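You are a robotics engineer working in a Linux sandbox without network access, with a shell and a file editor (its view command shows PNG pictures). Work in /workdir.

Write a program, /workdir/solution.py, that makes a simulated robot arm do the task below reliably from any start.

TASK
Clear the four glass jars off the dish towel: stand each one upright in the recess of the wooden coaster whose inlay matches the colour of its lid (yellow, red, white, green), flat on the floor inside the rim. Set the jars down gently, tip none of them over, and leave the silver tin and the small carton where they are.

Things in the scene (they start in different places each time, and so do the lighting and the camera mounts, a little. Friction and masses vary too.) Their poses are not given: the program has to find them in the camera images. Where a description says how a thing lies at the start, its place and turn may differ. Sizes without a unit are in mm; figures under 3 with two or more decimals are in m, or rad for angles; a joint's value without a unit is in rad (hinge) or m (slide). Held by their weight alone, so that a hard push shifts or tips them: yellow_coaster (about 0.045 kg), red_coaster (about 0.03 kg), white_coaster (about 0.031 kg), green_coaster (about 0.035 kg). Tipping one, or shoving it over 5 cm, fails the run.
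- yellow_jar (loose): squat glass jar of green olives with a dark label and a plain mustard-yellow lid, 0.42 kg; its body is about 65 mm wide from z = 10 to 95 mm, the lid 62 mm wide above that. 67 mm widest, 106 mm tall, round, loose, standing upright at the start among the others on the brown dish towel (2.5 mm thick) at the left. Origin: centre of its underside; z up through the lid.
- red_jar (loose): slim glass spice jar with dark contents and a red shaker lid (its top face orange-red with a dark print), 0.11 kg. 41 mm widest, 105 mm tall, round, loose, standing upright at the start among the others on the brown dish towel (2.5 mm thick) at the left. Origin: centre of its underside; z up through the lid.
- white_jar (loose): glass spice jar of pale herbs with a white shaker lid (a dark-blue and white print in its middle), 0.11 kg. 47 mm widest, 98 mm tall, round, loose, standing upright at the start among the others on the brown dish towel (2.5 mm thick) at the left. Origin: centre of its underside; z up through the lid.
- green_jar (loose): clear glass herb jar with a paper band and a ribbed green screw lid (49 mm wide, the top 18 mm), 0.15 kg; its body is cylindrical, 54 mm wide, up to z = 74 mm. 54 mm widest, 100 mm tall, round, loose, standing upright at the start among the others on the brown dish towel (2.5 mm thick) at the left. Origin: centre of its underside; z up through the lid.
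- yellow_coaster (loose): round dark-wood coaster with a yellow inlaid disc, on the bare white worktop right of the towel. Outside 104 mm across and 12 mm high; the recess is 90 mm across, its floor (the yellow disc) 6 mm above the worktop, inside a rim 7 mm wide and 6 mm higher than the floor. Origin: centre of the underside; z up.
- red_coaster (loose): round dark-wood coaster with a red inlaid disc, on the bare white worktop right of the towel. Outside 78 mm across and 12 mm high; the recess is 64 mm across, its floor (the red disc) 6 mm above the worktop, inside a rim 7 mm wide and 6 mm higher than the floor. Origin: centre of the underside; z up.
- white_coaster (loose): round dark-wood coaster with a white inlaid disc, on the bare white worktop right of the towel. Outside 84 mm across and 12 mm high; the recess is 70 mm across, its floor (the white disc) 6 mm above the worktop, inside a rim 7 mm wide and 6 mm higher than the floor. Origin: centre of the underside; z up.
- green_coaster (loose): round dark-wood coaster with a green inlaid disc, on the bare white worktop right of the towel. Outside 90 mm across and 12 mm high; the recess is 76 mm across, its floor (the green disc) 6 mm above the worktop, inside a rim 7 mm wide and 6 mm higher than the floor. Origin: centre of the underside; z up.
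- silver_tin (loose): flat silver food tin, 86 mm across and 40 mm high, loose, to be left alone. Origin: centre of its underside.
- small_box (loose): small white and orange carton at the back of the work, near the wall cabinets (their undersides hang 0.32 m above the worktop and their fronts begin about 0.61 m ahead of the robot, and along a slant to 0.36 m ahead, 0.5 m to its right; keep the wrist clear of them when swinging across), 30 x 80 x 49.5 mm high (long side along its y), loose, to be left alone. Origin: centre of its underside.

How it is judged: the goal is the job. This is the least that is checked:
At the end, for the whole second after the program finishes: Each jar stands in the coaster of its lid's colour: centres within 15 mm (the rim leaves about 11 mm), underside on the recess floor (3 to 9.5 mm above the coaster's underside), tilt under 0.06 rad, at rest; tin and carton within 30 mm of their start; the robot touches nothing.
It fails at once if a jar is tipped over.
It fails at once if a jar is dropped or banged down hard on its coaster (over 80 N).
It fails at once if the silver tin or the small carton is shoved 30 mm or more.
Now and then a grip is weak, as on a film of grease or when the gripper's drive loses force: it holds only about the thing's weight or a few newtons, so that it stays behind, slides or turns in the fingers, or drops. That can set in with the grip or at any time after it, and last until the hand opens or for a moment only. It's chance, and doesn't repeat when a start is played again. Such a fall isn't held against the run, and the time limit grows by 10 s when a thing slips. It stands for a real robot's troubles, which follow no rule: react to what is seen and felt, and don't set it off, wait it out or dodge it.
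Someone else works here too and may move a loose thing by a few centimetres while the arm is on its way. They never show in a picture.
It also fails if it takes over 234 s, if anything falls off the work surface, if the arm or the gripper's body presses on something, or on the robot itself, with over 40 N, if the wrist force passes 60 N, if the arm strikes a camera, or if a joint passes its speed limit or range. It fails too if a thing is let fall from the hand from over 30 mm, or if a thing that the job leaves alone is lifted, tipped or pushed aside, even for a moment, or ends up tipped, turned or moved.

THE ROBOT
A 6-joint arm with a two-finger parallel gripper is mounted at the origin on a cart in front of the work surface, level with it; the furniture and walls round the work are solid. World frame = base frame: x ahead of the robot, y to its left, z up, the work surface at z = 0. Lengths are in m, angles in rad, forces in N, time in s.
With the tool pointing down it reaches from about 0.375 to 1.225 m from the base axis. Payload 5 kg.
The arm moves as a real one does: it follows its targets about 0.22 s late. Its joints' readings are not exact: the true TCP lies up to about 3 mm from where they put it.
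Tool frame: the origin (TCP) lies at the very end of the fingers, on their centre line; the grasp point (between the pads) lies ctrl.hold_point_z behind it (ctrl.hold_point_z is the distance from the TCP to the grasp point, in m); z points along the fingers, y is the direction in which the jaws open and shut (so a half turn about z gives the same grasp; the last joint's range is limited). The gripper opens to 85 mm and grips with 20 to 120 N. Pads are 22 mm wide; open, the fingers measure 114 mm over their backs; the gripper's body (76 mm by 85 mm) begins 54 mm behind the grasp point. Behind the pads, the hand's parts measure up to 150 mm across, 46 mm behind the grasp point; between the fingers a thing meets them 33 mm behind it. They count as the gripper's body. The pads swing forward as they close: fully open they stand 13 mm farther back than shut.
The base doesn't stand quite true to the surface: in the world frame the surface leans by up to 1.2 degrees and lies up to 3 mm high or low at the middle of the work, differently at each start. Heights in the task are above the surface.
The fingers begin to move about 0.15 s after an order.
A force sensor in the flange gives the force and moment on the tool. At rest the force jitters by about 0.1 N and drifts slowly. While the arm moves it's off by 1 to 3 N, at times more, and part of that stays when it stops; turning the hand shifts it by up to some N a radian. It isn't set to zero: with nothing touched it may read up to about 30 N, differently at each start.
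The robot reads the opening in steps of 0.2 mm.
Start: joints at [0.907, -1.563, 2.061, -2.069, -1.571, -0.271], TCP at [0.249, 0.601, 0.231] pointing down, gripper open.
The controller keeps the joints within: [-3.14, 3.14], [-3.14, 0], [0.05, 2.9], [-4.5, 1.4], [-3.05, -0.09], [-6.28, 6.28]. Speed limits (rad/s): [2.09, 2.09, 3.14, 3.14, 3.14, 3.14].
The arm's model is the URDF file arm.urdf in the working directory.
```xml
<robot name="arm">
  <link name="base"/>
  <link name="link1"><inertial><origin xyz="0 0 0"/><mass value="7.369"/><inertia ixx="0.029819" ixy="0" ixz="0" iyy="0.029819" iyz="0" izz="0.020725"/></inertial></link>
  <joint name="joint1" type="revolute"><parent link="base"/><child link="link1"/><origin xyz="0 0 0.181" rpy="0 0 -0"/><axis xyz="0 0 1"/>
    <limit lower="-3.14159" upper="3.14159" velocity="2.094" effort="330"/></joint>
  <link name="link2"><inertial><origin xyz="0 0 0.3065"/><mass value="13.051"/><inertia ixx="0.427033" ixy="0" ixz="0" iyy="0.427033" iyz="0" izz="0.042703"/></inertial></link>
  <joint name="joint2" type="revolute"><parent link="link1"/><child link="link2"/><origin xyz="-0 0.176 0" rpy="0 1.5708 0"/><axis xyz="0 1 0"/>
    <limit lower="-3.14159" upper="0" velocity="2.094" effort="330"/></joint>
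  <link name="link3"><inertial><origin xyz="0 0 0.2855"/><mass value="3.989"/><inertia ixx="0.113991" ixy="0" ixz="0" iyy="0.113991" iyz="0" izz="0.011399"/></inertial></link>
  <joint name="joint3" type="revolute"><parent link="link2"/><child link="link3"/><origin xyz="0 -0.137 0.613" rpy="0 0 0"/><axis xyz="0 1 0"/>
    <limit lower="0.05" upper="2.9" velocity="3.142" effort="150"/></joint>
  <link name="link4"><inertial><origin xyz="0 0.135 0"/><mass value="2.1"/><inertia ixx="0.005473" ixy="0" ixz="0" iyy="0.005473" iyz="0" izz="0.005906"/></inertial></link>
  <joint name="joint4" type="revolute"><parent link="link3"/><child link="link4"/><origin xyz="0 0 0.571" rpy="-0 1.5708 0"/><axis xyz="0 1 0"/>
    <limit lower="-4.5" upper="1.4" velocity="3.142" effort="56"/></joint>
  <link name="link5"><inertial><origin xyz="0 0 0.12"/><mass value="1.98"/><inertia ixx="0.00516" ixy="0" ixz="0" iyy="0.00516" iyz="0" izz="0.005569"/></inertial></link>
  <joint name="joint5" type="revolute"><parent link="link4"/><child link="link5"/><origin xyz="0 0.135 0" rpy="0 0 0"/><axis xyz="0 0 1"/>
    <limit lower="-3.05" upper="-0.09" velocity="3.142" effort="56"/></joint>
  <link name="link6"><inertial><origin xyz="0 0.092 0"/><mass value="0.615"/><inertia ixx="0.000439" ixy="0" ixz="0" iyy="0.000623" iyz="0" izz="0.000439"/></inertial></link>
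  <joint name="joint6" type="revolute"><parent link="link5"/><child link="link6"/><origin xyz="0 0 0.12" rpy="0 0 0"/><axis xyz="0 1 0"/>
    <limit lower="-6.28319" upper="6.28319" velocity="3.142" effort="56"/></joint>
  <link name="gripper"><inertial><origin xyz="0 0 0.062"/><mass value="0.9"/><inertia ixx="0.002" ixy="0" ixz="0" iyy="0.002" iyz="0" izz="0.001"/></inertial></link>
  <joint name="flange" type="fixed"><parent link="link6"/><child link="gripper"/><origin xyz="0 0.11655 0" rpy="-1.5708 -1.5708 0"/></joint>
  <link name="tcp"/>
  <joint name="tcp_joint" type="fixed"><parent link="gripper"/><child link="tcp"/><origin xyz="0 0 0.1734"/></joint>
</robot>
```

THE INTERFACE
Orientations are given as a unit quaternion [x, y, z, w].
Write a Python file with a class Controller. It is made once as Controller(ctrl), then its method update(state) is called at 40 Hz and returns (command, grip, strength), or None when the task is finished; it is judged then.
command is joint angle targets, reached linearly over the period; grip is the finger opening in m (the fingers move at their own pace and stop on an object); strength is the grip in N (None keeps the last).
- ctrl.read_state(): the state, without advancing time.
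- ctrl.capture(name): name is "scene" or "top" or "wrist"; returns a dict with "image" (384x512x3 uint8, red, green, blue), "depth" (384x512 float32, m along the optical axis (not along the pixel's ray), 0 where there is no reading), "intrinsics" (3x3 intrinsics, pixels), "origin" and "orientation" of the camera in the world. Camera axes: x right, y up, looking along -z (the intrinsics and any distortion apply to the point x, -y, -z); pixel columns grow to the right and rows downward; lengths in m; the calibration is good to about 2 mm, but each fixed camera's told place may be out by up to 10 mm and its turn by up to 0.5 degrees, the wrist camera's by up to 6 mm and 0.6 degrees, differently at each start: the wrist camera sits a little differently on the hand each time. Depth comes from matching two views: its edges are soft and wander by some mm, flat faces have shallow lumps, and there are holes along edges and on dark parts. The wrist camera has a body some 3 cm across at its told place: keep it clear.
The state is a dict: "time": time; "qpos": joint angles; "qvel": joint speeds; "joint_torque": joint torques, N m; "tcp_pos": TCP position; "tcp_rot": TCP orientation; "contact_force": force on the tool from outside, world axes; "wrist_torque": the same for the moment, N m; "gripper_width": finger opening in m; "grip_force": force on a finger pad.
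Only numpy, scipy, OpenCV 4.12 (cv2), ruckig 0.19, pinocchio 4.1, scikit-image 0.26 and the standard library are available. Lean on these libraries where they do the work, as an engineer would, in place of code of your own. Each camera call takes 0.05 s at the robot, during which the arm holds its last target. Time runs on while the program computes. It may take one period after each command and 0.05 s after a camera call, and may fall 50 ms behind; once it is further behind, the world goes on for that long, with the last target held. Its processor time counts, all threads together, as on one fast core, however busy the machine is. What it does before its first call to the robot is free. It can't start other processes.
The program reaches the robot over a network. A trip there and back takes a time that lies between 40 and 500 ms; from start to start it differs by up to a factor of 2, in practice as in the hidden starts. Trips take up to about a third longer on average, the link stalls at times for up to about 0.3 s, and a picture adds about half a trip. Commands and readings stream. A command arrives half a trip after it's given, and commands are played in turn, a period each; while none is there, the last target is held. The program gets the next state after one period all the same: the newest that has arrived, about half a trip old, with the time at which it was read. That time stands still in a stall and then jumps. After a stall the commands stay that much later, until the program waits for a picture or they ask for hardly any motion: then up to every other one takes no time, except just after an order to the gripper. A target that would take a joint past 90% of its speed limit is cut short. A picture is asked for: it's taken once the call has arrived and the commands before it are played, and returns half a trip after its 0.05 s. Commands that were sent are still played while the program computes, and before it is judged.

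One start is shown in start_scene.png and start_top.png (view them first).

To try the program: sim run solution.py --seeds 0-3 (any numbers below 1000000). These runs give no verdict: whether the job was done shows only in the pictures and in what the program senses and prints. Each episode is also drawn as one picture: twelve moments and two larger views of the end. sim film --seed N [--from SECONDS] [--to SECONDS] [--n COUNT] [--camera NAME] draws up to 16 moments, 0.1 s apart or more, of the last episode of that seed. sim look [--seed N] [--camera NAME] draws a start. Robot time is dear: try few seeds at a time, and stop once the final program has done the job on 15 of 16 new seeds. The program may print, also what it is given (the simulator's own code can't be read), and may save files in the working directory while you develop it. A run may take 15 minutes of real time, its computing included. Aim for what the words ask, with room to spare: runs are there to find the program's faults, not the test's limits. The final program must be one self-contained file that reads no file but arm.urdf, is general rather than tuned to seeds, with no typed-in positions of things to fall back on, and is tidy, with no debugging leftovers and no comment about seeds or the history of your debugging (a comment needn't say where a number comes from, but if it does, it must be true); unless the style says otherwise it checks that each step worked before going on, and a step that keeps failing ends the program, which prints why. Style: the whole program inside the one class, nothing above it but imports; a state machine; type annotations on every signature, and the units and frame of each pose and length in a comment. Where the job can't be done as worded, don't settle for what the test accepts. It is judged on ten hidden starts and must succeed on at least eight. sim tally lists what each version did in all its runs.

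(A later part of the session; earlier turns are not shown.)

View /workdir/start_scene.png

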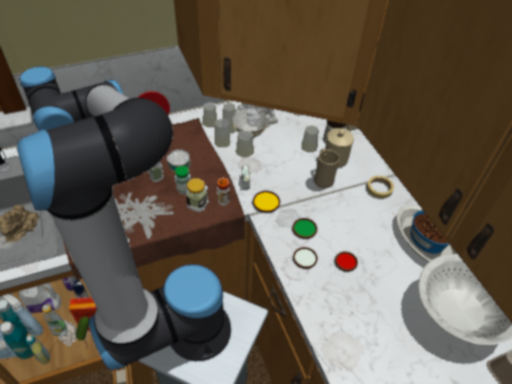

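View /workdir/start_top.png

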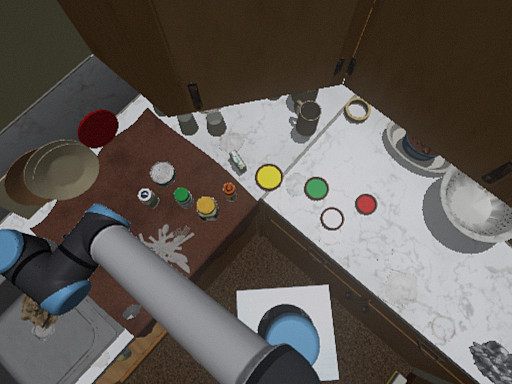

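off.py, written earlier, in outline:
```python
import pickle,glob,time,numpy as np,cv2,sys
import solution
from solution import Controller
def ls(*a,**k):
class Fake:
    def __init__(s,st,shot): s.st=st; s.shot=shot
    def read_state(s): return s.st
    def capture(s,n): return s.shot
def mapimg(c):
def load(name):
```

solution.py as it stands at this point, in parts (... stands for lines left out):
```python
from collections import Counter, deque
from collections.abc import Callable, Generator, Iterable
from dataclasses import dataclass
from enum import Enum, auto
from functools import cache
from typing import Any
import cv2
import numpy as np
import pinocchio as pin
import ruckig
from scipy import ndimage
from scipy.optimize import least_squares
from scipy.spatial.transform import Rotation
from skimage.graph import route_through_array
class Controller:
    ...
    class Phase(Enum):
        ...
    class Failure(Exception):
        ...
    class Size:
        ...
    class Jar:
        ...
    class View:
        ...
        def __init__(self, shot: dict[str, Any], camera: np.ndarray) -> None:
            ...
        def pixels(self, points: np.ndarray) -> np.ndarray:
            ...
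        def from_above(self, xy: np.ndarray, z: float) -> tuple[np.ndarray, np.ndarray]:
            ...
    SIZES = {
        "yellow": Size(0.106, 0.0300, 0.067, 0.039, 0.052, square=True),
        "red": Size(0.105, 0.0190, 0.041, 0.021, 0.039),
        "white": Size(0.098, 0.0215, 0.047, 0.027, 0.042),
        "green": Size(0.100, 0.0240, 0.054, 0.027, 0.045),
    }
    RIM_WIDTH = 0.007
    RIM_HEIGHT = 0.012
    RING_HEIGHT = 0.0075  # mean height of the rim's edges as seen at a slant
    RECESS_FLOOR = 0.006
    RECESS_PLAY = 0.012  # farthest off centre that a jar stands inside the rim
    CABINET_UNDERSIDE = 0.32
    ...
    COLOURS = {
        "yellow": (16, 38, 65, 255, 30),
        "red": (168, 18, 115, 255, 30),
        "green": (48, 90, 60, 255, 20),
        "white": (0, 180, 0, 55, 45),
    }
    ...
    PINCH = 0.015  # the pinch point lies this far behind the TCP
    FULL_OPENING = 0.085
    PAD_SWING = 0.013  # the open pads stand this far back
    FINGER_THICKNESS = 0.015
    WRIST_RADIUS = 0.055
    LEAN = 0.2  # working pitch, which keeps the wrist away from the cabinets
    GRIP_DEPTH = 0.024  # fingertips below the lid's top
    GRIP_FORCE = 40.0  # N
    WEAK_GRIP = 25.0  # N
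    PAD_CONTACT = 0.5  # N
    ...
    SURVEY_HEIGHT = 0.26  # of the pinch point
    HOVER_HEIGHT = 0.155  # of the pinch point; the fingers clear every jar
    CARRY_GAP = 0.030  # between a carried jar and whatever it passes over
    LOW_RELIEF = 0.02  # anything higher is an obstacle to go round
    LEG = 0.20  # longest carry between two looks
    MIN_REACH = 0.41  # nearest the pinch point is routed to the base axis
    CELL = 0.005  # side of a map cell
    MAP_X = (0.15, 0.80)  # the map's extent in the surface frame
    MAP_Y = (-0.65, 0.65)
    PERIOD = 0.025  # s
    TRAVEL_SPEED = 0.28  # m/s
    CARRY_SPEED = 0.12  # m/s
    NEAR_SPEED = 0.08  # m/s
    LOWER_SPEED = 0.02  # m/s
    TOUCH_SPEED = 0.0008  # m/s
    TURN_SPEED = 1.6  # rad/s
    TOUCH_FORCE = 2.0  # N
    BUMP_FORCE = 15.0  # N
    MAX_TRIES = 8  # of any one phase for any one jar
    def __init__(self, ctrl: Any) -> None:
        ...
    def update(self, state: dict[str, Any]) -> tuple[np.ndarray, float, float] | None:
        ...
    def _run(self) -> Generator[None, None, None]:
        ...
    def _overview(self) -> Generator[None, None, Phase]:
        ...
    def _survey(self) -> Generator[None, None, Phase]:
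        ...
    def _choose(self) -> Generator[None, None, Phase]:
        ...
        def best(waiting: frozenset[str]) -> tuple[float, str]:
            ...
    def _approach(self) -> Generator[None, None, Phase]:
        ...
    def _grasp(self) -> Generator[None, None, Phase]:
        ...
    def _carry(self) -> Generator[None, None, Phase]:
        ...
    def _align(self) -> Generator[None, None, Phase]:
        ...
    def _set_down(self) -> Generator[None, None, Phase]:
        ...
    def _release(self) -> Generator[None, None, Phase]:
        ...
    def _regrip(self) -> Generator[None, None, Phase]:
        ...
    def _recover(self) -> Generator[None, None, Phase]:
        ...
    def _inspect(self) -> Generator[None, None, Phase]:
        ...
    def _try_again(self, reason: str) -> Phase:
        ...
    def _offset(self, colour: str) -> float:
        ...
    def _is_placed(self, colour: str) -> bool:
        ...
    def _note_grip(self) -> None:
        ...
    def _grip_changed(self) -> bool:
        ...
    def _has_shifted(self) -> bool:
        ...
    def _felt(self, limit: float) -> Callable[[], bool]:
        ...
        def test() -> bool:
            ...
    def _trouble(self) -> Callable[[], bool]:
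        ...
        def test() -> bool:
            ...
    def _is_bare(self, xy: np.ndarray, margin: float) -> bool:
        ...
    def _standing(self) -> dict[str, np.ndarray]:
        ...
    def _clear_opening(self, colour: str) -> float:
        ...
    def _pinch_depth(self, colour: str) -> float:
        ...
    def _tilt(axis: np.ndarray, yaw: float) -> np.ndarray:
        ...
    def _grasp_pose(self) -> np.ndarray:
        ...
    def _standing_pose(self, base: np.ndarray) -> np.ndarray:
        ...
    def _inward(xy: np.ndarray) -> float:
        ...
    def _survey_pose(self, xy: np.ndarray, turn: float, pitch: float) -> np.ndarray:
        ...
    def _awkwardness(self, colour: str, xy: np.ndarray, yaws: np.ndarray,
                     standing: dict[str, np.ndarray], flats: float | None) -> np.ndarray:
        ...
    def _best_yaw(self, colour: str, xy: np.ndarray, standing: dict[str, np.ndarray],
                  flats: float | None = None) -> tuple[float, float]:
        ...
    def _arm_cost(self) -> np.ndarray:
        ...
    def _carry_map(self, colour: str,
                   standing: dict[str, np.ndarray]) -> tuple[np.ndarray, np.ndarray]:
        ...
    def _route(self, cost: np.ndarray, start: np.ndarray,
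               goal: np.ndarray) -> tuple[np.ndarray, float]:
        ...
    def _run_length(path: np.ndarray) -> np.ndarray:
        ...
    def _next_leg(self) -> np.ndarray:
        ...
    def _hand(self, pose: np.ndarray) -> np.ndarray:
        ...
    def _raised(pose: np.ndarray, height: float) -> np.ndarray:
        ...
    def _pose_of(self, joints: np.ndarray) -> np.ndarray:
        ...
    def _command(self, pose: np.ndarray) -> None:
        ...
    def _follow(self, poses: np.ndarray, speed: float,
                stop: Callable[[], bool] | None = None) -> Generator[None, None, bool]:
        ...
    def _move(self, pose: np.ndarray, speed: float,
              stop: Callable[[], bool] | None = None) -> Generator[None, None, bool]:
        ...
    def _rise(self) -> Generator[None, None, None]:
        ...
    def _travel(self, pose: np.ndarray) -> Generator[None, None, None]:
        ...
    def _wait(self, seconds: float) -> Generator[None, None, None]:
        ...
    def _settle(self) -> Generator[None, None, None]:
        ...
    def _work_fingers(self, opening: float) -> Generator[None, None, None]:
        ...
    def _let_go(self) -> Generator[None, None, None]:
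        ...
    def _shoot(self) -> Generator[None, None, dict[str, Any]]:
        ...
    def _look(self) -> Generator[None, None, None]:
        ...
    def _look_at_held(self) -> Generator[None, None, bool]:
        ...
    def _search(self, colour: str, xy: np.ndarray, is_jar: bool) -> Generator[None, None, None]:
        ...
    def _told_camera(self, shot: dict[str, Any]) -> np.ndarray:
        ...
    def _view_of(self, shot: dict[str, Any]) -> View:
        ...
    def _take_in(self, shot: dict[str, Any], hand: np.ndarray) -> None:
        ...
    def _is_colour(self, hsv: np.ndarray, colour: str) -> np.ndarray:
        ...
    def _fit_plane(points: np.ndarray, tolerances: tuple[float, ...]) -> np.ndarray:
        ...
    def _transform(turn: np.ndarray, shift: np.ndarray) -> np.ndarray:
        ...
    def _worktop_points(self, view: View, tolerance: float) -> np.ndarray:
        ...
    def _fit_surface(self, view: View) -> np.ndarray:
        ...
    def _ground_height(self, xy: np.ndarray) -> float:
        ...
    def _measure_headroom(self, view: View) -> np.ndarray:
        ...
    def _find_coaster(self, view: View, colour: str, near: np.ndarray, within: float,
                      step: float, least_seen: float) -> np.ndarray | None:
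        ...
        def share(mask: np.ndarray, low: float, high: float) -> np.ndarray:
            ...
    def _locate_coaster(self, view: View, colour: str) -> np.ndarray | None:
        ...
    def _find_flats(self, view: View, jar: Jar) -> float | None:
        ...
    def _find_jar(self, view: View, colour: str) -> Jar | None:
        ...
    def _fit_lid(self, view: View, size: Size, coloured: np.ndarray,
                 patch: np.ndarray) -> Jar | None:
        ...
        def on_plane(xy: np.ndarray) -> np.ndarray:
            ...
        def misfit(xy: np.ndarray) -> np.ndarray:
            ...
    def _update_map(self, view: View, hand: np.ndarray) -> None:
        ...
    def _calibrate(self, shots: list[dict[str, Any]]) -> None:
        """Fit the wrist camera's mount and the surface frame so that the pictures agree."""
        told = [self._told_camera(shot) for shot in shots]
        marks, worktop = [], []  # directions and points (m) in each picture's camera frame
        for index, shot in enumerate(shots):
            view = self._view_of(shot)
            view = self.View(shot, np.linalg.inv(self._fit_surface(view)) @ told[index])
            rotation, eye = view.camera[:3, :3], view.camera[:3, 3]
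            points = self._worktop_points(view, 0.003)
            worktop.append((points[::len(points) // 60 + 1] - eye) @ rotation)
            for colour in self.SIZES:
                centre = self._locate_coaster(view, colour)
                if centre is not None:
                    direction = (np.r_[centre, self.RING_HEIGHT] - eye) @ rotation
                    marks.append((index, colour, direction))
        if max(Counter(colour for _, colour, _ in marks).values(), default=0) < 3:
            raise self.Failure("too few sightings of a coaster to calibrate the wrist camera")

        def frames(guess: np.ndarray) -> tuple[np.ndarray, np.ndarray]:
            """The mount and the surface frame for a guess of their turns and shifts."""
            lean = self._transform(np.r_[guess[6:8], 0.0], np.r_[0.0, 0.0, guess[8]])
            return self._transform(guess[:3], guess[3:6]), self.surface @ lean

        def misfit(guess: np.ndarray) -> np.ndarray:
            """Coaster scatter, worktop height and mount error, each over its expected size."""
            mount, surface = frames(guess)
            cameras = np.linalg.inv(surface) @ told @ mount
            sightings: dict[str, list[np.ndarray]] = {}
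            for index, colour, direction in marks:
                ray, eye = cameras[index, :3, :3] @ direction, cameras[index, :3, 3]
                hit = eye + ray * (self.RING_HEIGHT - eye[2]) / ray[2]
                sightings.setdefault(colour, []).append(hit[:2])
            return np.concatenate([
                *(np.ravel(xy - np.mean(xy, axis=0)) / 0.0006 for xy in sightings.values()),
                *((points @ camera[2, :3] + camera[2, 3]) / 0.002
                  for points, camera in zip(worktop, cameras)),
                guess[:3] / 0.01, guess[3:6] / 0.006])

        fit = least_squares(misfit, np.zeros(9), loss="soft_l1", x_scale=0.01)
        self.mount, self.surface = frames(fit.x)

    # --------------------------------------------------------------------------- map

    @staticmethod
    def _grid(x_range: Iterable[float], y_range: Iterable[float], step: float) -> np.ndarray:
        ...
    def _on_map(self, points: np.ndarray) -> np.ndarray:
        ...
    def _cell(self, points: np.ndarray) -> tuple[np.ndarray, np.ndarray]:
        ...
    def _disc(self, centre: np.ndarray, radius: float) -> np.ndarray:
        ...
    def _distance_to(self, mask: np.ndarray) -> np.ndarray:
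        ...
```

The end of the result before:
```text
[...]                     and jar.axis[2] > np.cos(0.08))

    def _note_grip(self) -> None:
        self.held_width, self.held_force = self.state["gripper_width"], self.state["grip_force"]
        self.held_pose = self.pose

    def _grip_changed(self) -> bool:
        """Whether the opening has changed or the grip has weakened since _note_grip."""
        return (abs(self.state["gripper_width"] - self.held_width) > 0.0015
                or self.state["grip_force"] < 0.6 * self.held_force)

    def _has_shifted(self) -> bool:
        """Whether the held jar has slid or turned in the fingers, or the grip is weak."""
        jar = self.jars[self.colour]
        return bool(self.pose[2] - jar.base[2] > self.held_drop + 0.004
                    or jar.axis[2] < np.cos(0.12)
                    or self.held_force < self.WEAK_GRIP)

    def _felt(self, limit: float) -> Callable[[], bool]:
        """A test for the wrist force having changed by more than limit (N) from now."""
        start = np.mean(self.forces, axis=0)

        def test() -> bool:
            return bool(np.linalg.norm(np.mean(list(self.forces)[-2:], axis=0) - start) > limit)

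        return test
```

```bash
cd /workdir; python - <<'E'
s=open('solution.py').read()
a='''        fit = least_squares(misfit, np.zeros(9), loss="soft_l1", x_scale=0.01)
'''
assert a in s
s=s.replace(a,a+'''        # The second loss disregards a coaster that was moved between the pictures.
        fit = least_squares(misfit, fit.x, loss="cauchy", x_scale=0.01)
''')
open('solution.py','w').write(s)
E
python - <<'E'
from off import *
for r,t in [('1799224142641',20.6),('1799224127577',2.4),('1799224517421',5.6),('1799225077995',3.3),('1799225073278',20.9),('1799225298563',5.3),('1799225267633',4.9)]:
    L=pickle.load(open(f'data/r_{r}.pkl','rb')); st=min((l[0] for l in L),key=lambda s:abs(s['time']-t))
    print(t,st['tcp_pos'],load(f'data/r_{r}_0.shot')['jars']['yellow'][2])
# calibration with one coaster displaced in the last two pictures
for f in sorted(glob.glob('data/v_*')):
    P,L=pickle.load(open(f,'rb'))
    for shift in (0,.025):
        c=Controller(Fake(L[0][0],P[0])); list(c._overview()); orig=c._locate_coaster; n=[0]
        def loc(v,k):
            p=orig(v,k); n[0]+=1
            return p+[shift,0] if p is not None and k=='yellow' and n[0]>8 else p
        c._locate_coaster=loc; c._calibrate([P[6],P[9],P[7],P[8]]); print(shift,fits[-1].x)
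E
```

```text
20.6 [0.4622 0.2573 0.1871] [0.4342 0.2338 0.0015]
2.4 [0.2762 0.4146 0.2366] [0.4094 0.3316 0.0008]
5.6 [0.526  0.2557 0.2563] [0.4377 0.2769 0.0025]
3.3 [0.491  0.3403 0.2415] [0.5346 0.2215 0.001 ]
Traceback (most recent call last):
  File "<stdin>", line 4, in <module>
KeyError: 'yellow'
```

```bash
cd /workdir; python - <<'E'
from off import *
for r,t in [('1799225073278',20.9),('1799225298563',5.3),('1799225267633',4.9)]:
    L=pickle.load(open(f'data/r_{r}.pkl','rb')); st=min((l[0] for l in L),key=lambda s:abs(s['time']-t))
    print(t,st['tcp_pos'],load(f'data/r_{r}_5.shot')['jars']['yellow'][2])
for f in sorted(glob.glob('data/v_*')):
    P,L=pickle.load(open(f,'rb'))
    for shift in (0,.025):
        c=Controller(Fake(L[0][0],P[0])); list(c._overview()); orig=c._locate_coaster; n=[0]
        def loc(v,k):
            p=orig(v,k); n[0]+=1
            return p+[shift,0] if p is not None and k=='yellow' and n[0]>8 else p
        c._locate_coaster=loc; c._calibrate([P[6],P[9],P[7],P[8]]); print(shift,fits[-1].x)
E
```

```text
20.9 [0.4961 0.2632 0.2094] [0.3199 0.275  0.0026]
5.3 [0.5393 0.3836 0.245 ] [0.4495 0.2976 0.0022]
4.9 [0.5144 0.4023 0.2488] [0.4163 0.3428 0.0019]
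0 [ 0.0015  0.0012  0.     -0.0004  0.0009  0.0003  0.0007 -0.0042  0.0016]
0.025 [ 0.0014  0.0014 -0.0005 -0.0005  0.0009  0.0003  0.0007 -0.0042  0.0016]
0 [-0.0013  0.001  -0.0099 -0.0022  0.0038  0.0009  0.0046 -0.0007  0.0128]
0.025 [-0.0013  0.0011 -0.0098 -0.0022  0.0038  0.0009  0.0046 -0.0007  0.0128]
0 [ 0.002   0.004  -0.0042 -0.0028 -0.0001 -0.      0.0096  0.0038  0.0062]
0.025 [ 0.002   0.0042 -0.0046 -0.0027 -0.0001 -0.      0.0096  0.0038  0.0062]
```

```bash
cd /workdir; md5sum solution.py; sim run solution.py --seeds 100-107
```

```text
c5c14aea48112c4cb20c6c222e289939  solution.py
seed 100: ran (142.02 s, 1.65 s of it while the program computed)
  peaks (forces smoothed over 0.04 s; joint_speed as a share of its limit): {'wrist_N': 14.68, 'joint_speed': 0.52}
  printed:
    The green jar is slipping: setting it down to grip it afresh.
    All four jars stand in their coasters. Off centre: yellow 0.8 mm, red 2.0 mm, white 1.6 mm, green 0.7 mm.
seed 101: ran (144.17 s, 1.47 s of it while the program computed)
  peaks (forces smoothed over 0.04 s; joint_speed as a share of its limit): {'wrist_N': 14.74, 'joint_speed': 0.54}
  printed:
    All four jars stand in their coasters. Off centre: yellow 2.0 mm, red 0.5 mm, white 0.9 mm, green 0.8 mm.
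seed 102: ran (137.86 s, 1.83 s of it while the program computed)
  peaks (forces smoothed over 0.04 s; joint_speed as a share of its limit): {'wrist_N': 14.96, 'joint_speed': 0.53}; upsets: ['yellow_jar was moved 26 mm at 20.8 s']
  printed:
    The yellow jar is slipping: setting it down to grip it afresh.
    All four jars stand in their coasters. Off centre: yellow 1.2 mm, red 2.1 mm, white 1.3 mm, green 2.1 mm.
seed 103: ran (146.82 s, 1.42 s of it while the program computed)
  peaks (forces smoothed over 0.04 s; joint_speed as a share of its limit): {'wrist_N': 12.73, 'joint_speed': 0.51}; upsets: ['yellow_jar was moved 18 mm at 18.4 s']
  printed:
    All four jars stand in their coasters. Off centre: yellow 0.2 mm, red 1.4 mm, white 0.3 mm, green 1.8 mm.
seed 104: ran (142.27 s, 1.42 s of it while the program computed)
  peaks (forces smoothed over 0.04 s; joint_speed as a share of its limit): {'wrist_N': 18.93, 'joint_speed': 0.53}
  printed:
    All four jars stand in their coasters. Off centre: yellow 0.9 mm, red 1.1 mm, white 2.8 mm, green 0.5 mm.
seed 105: ran (32.55 s, 0.82 s of it while the program computed)
  peaks (forces smoothed over 0.04 s; joint_speed as a share of its limit): {'wrist_N': 1.23, 'joint_speed': 0.52}
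  printed:
    Stopped in SURVEY: no upright white jar is to be seen.
seed 106: ran (143.75 s, 1.71 s of it while the program computed)
  peaks (forces smoothed over 0.04 s; joint_speed as a share of its limit): {'wrist_N': 12.92, 'joint_speed': 0.53}
  printed:
    The green jar is slipping: setting it down to grip it afresh.
    All four jars stand in their coasters. Off centre: yellow 1.3 mm, red 1.0 mm, white 1.7 mm, green 1.1 mm.
seed 107: ran (177.87 s, 2.92 s of it while the program computed)
  peaks (forces smoothed over 0.04 s; joint_speed as a share of its limit): {'wrist_N': 13.77, 'joint_speed': 0.5}
  printed:
    The red jar is slipping: setting it down to grip it afresh.
    The yellow jar is slipping: setting it down to grip it afresh.
    All four jars stand in their coasters. Off centre: yellow 2.1 mm, red 1.2 mm, white 1.3 mm, green 1.5 mm.
seed 100 drawn, picture: /workdir/pics/film_41_100.png
seed 101 drawn, picture: /workdir/pics/film_41_101.png
seed 102 drawn, picture: /workdir/pics/film_41_102.png
seed 103 drawn, picture: /workdir/pics/film_41_103.png
seed 104 drawn, picture: /workdir/pics/film_41_104.png
seed 105 drawn, picture: /workdir/pics/film_41_105.png
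seed 106 drawn, picture: /workdir/pics/film_41_106.png
seed 107 drawn, picture: /workdir/pics/film_41_107.png
8 run
```

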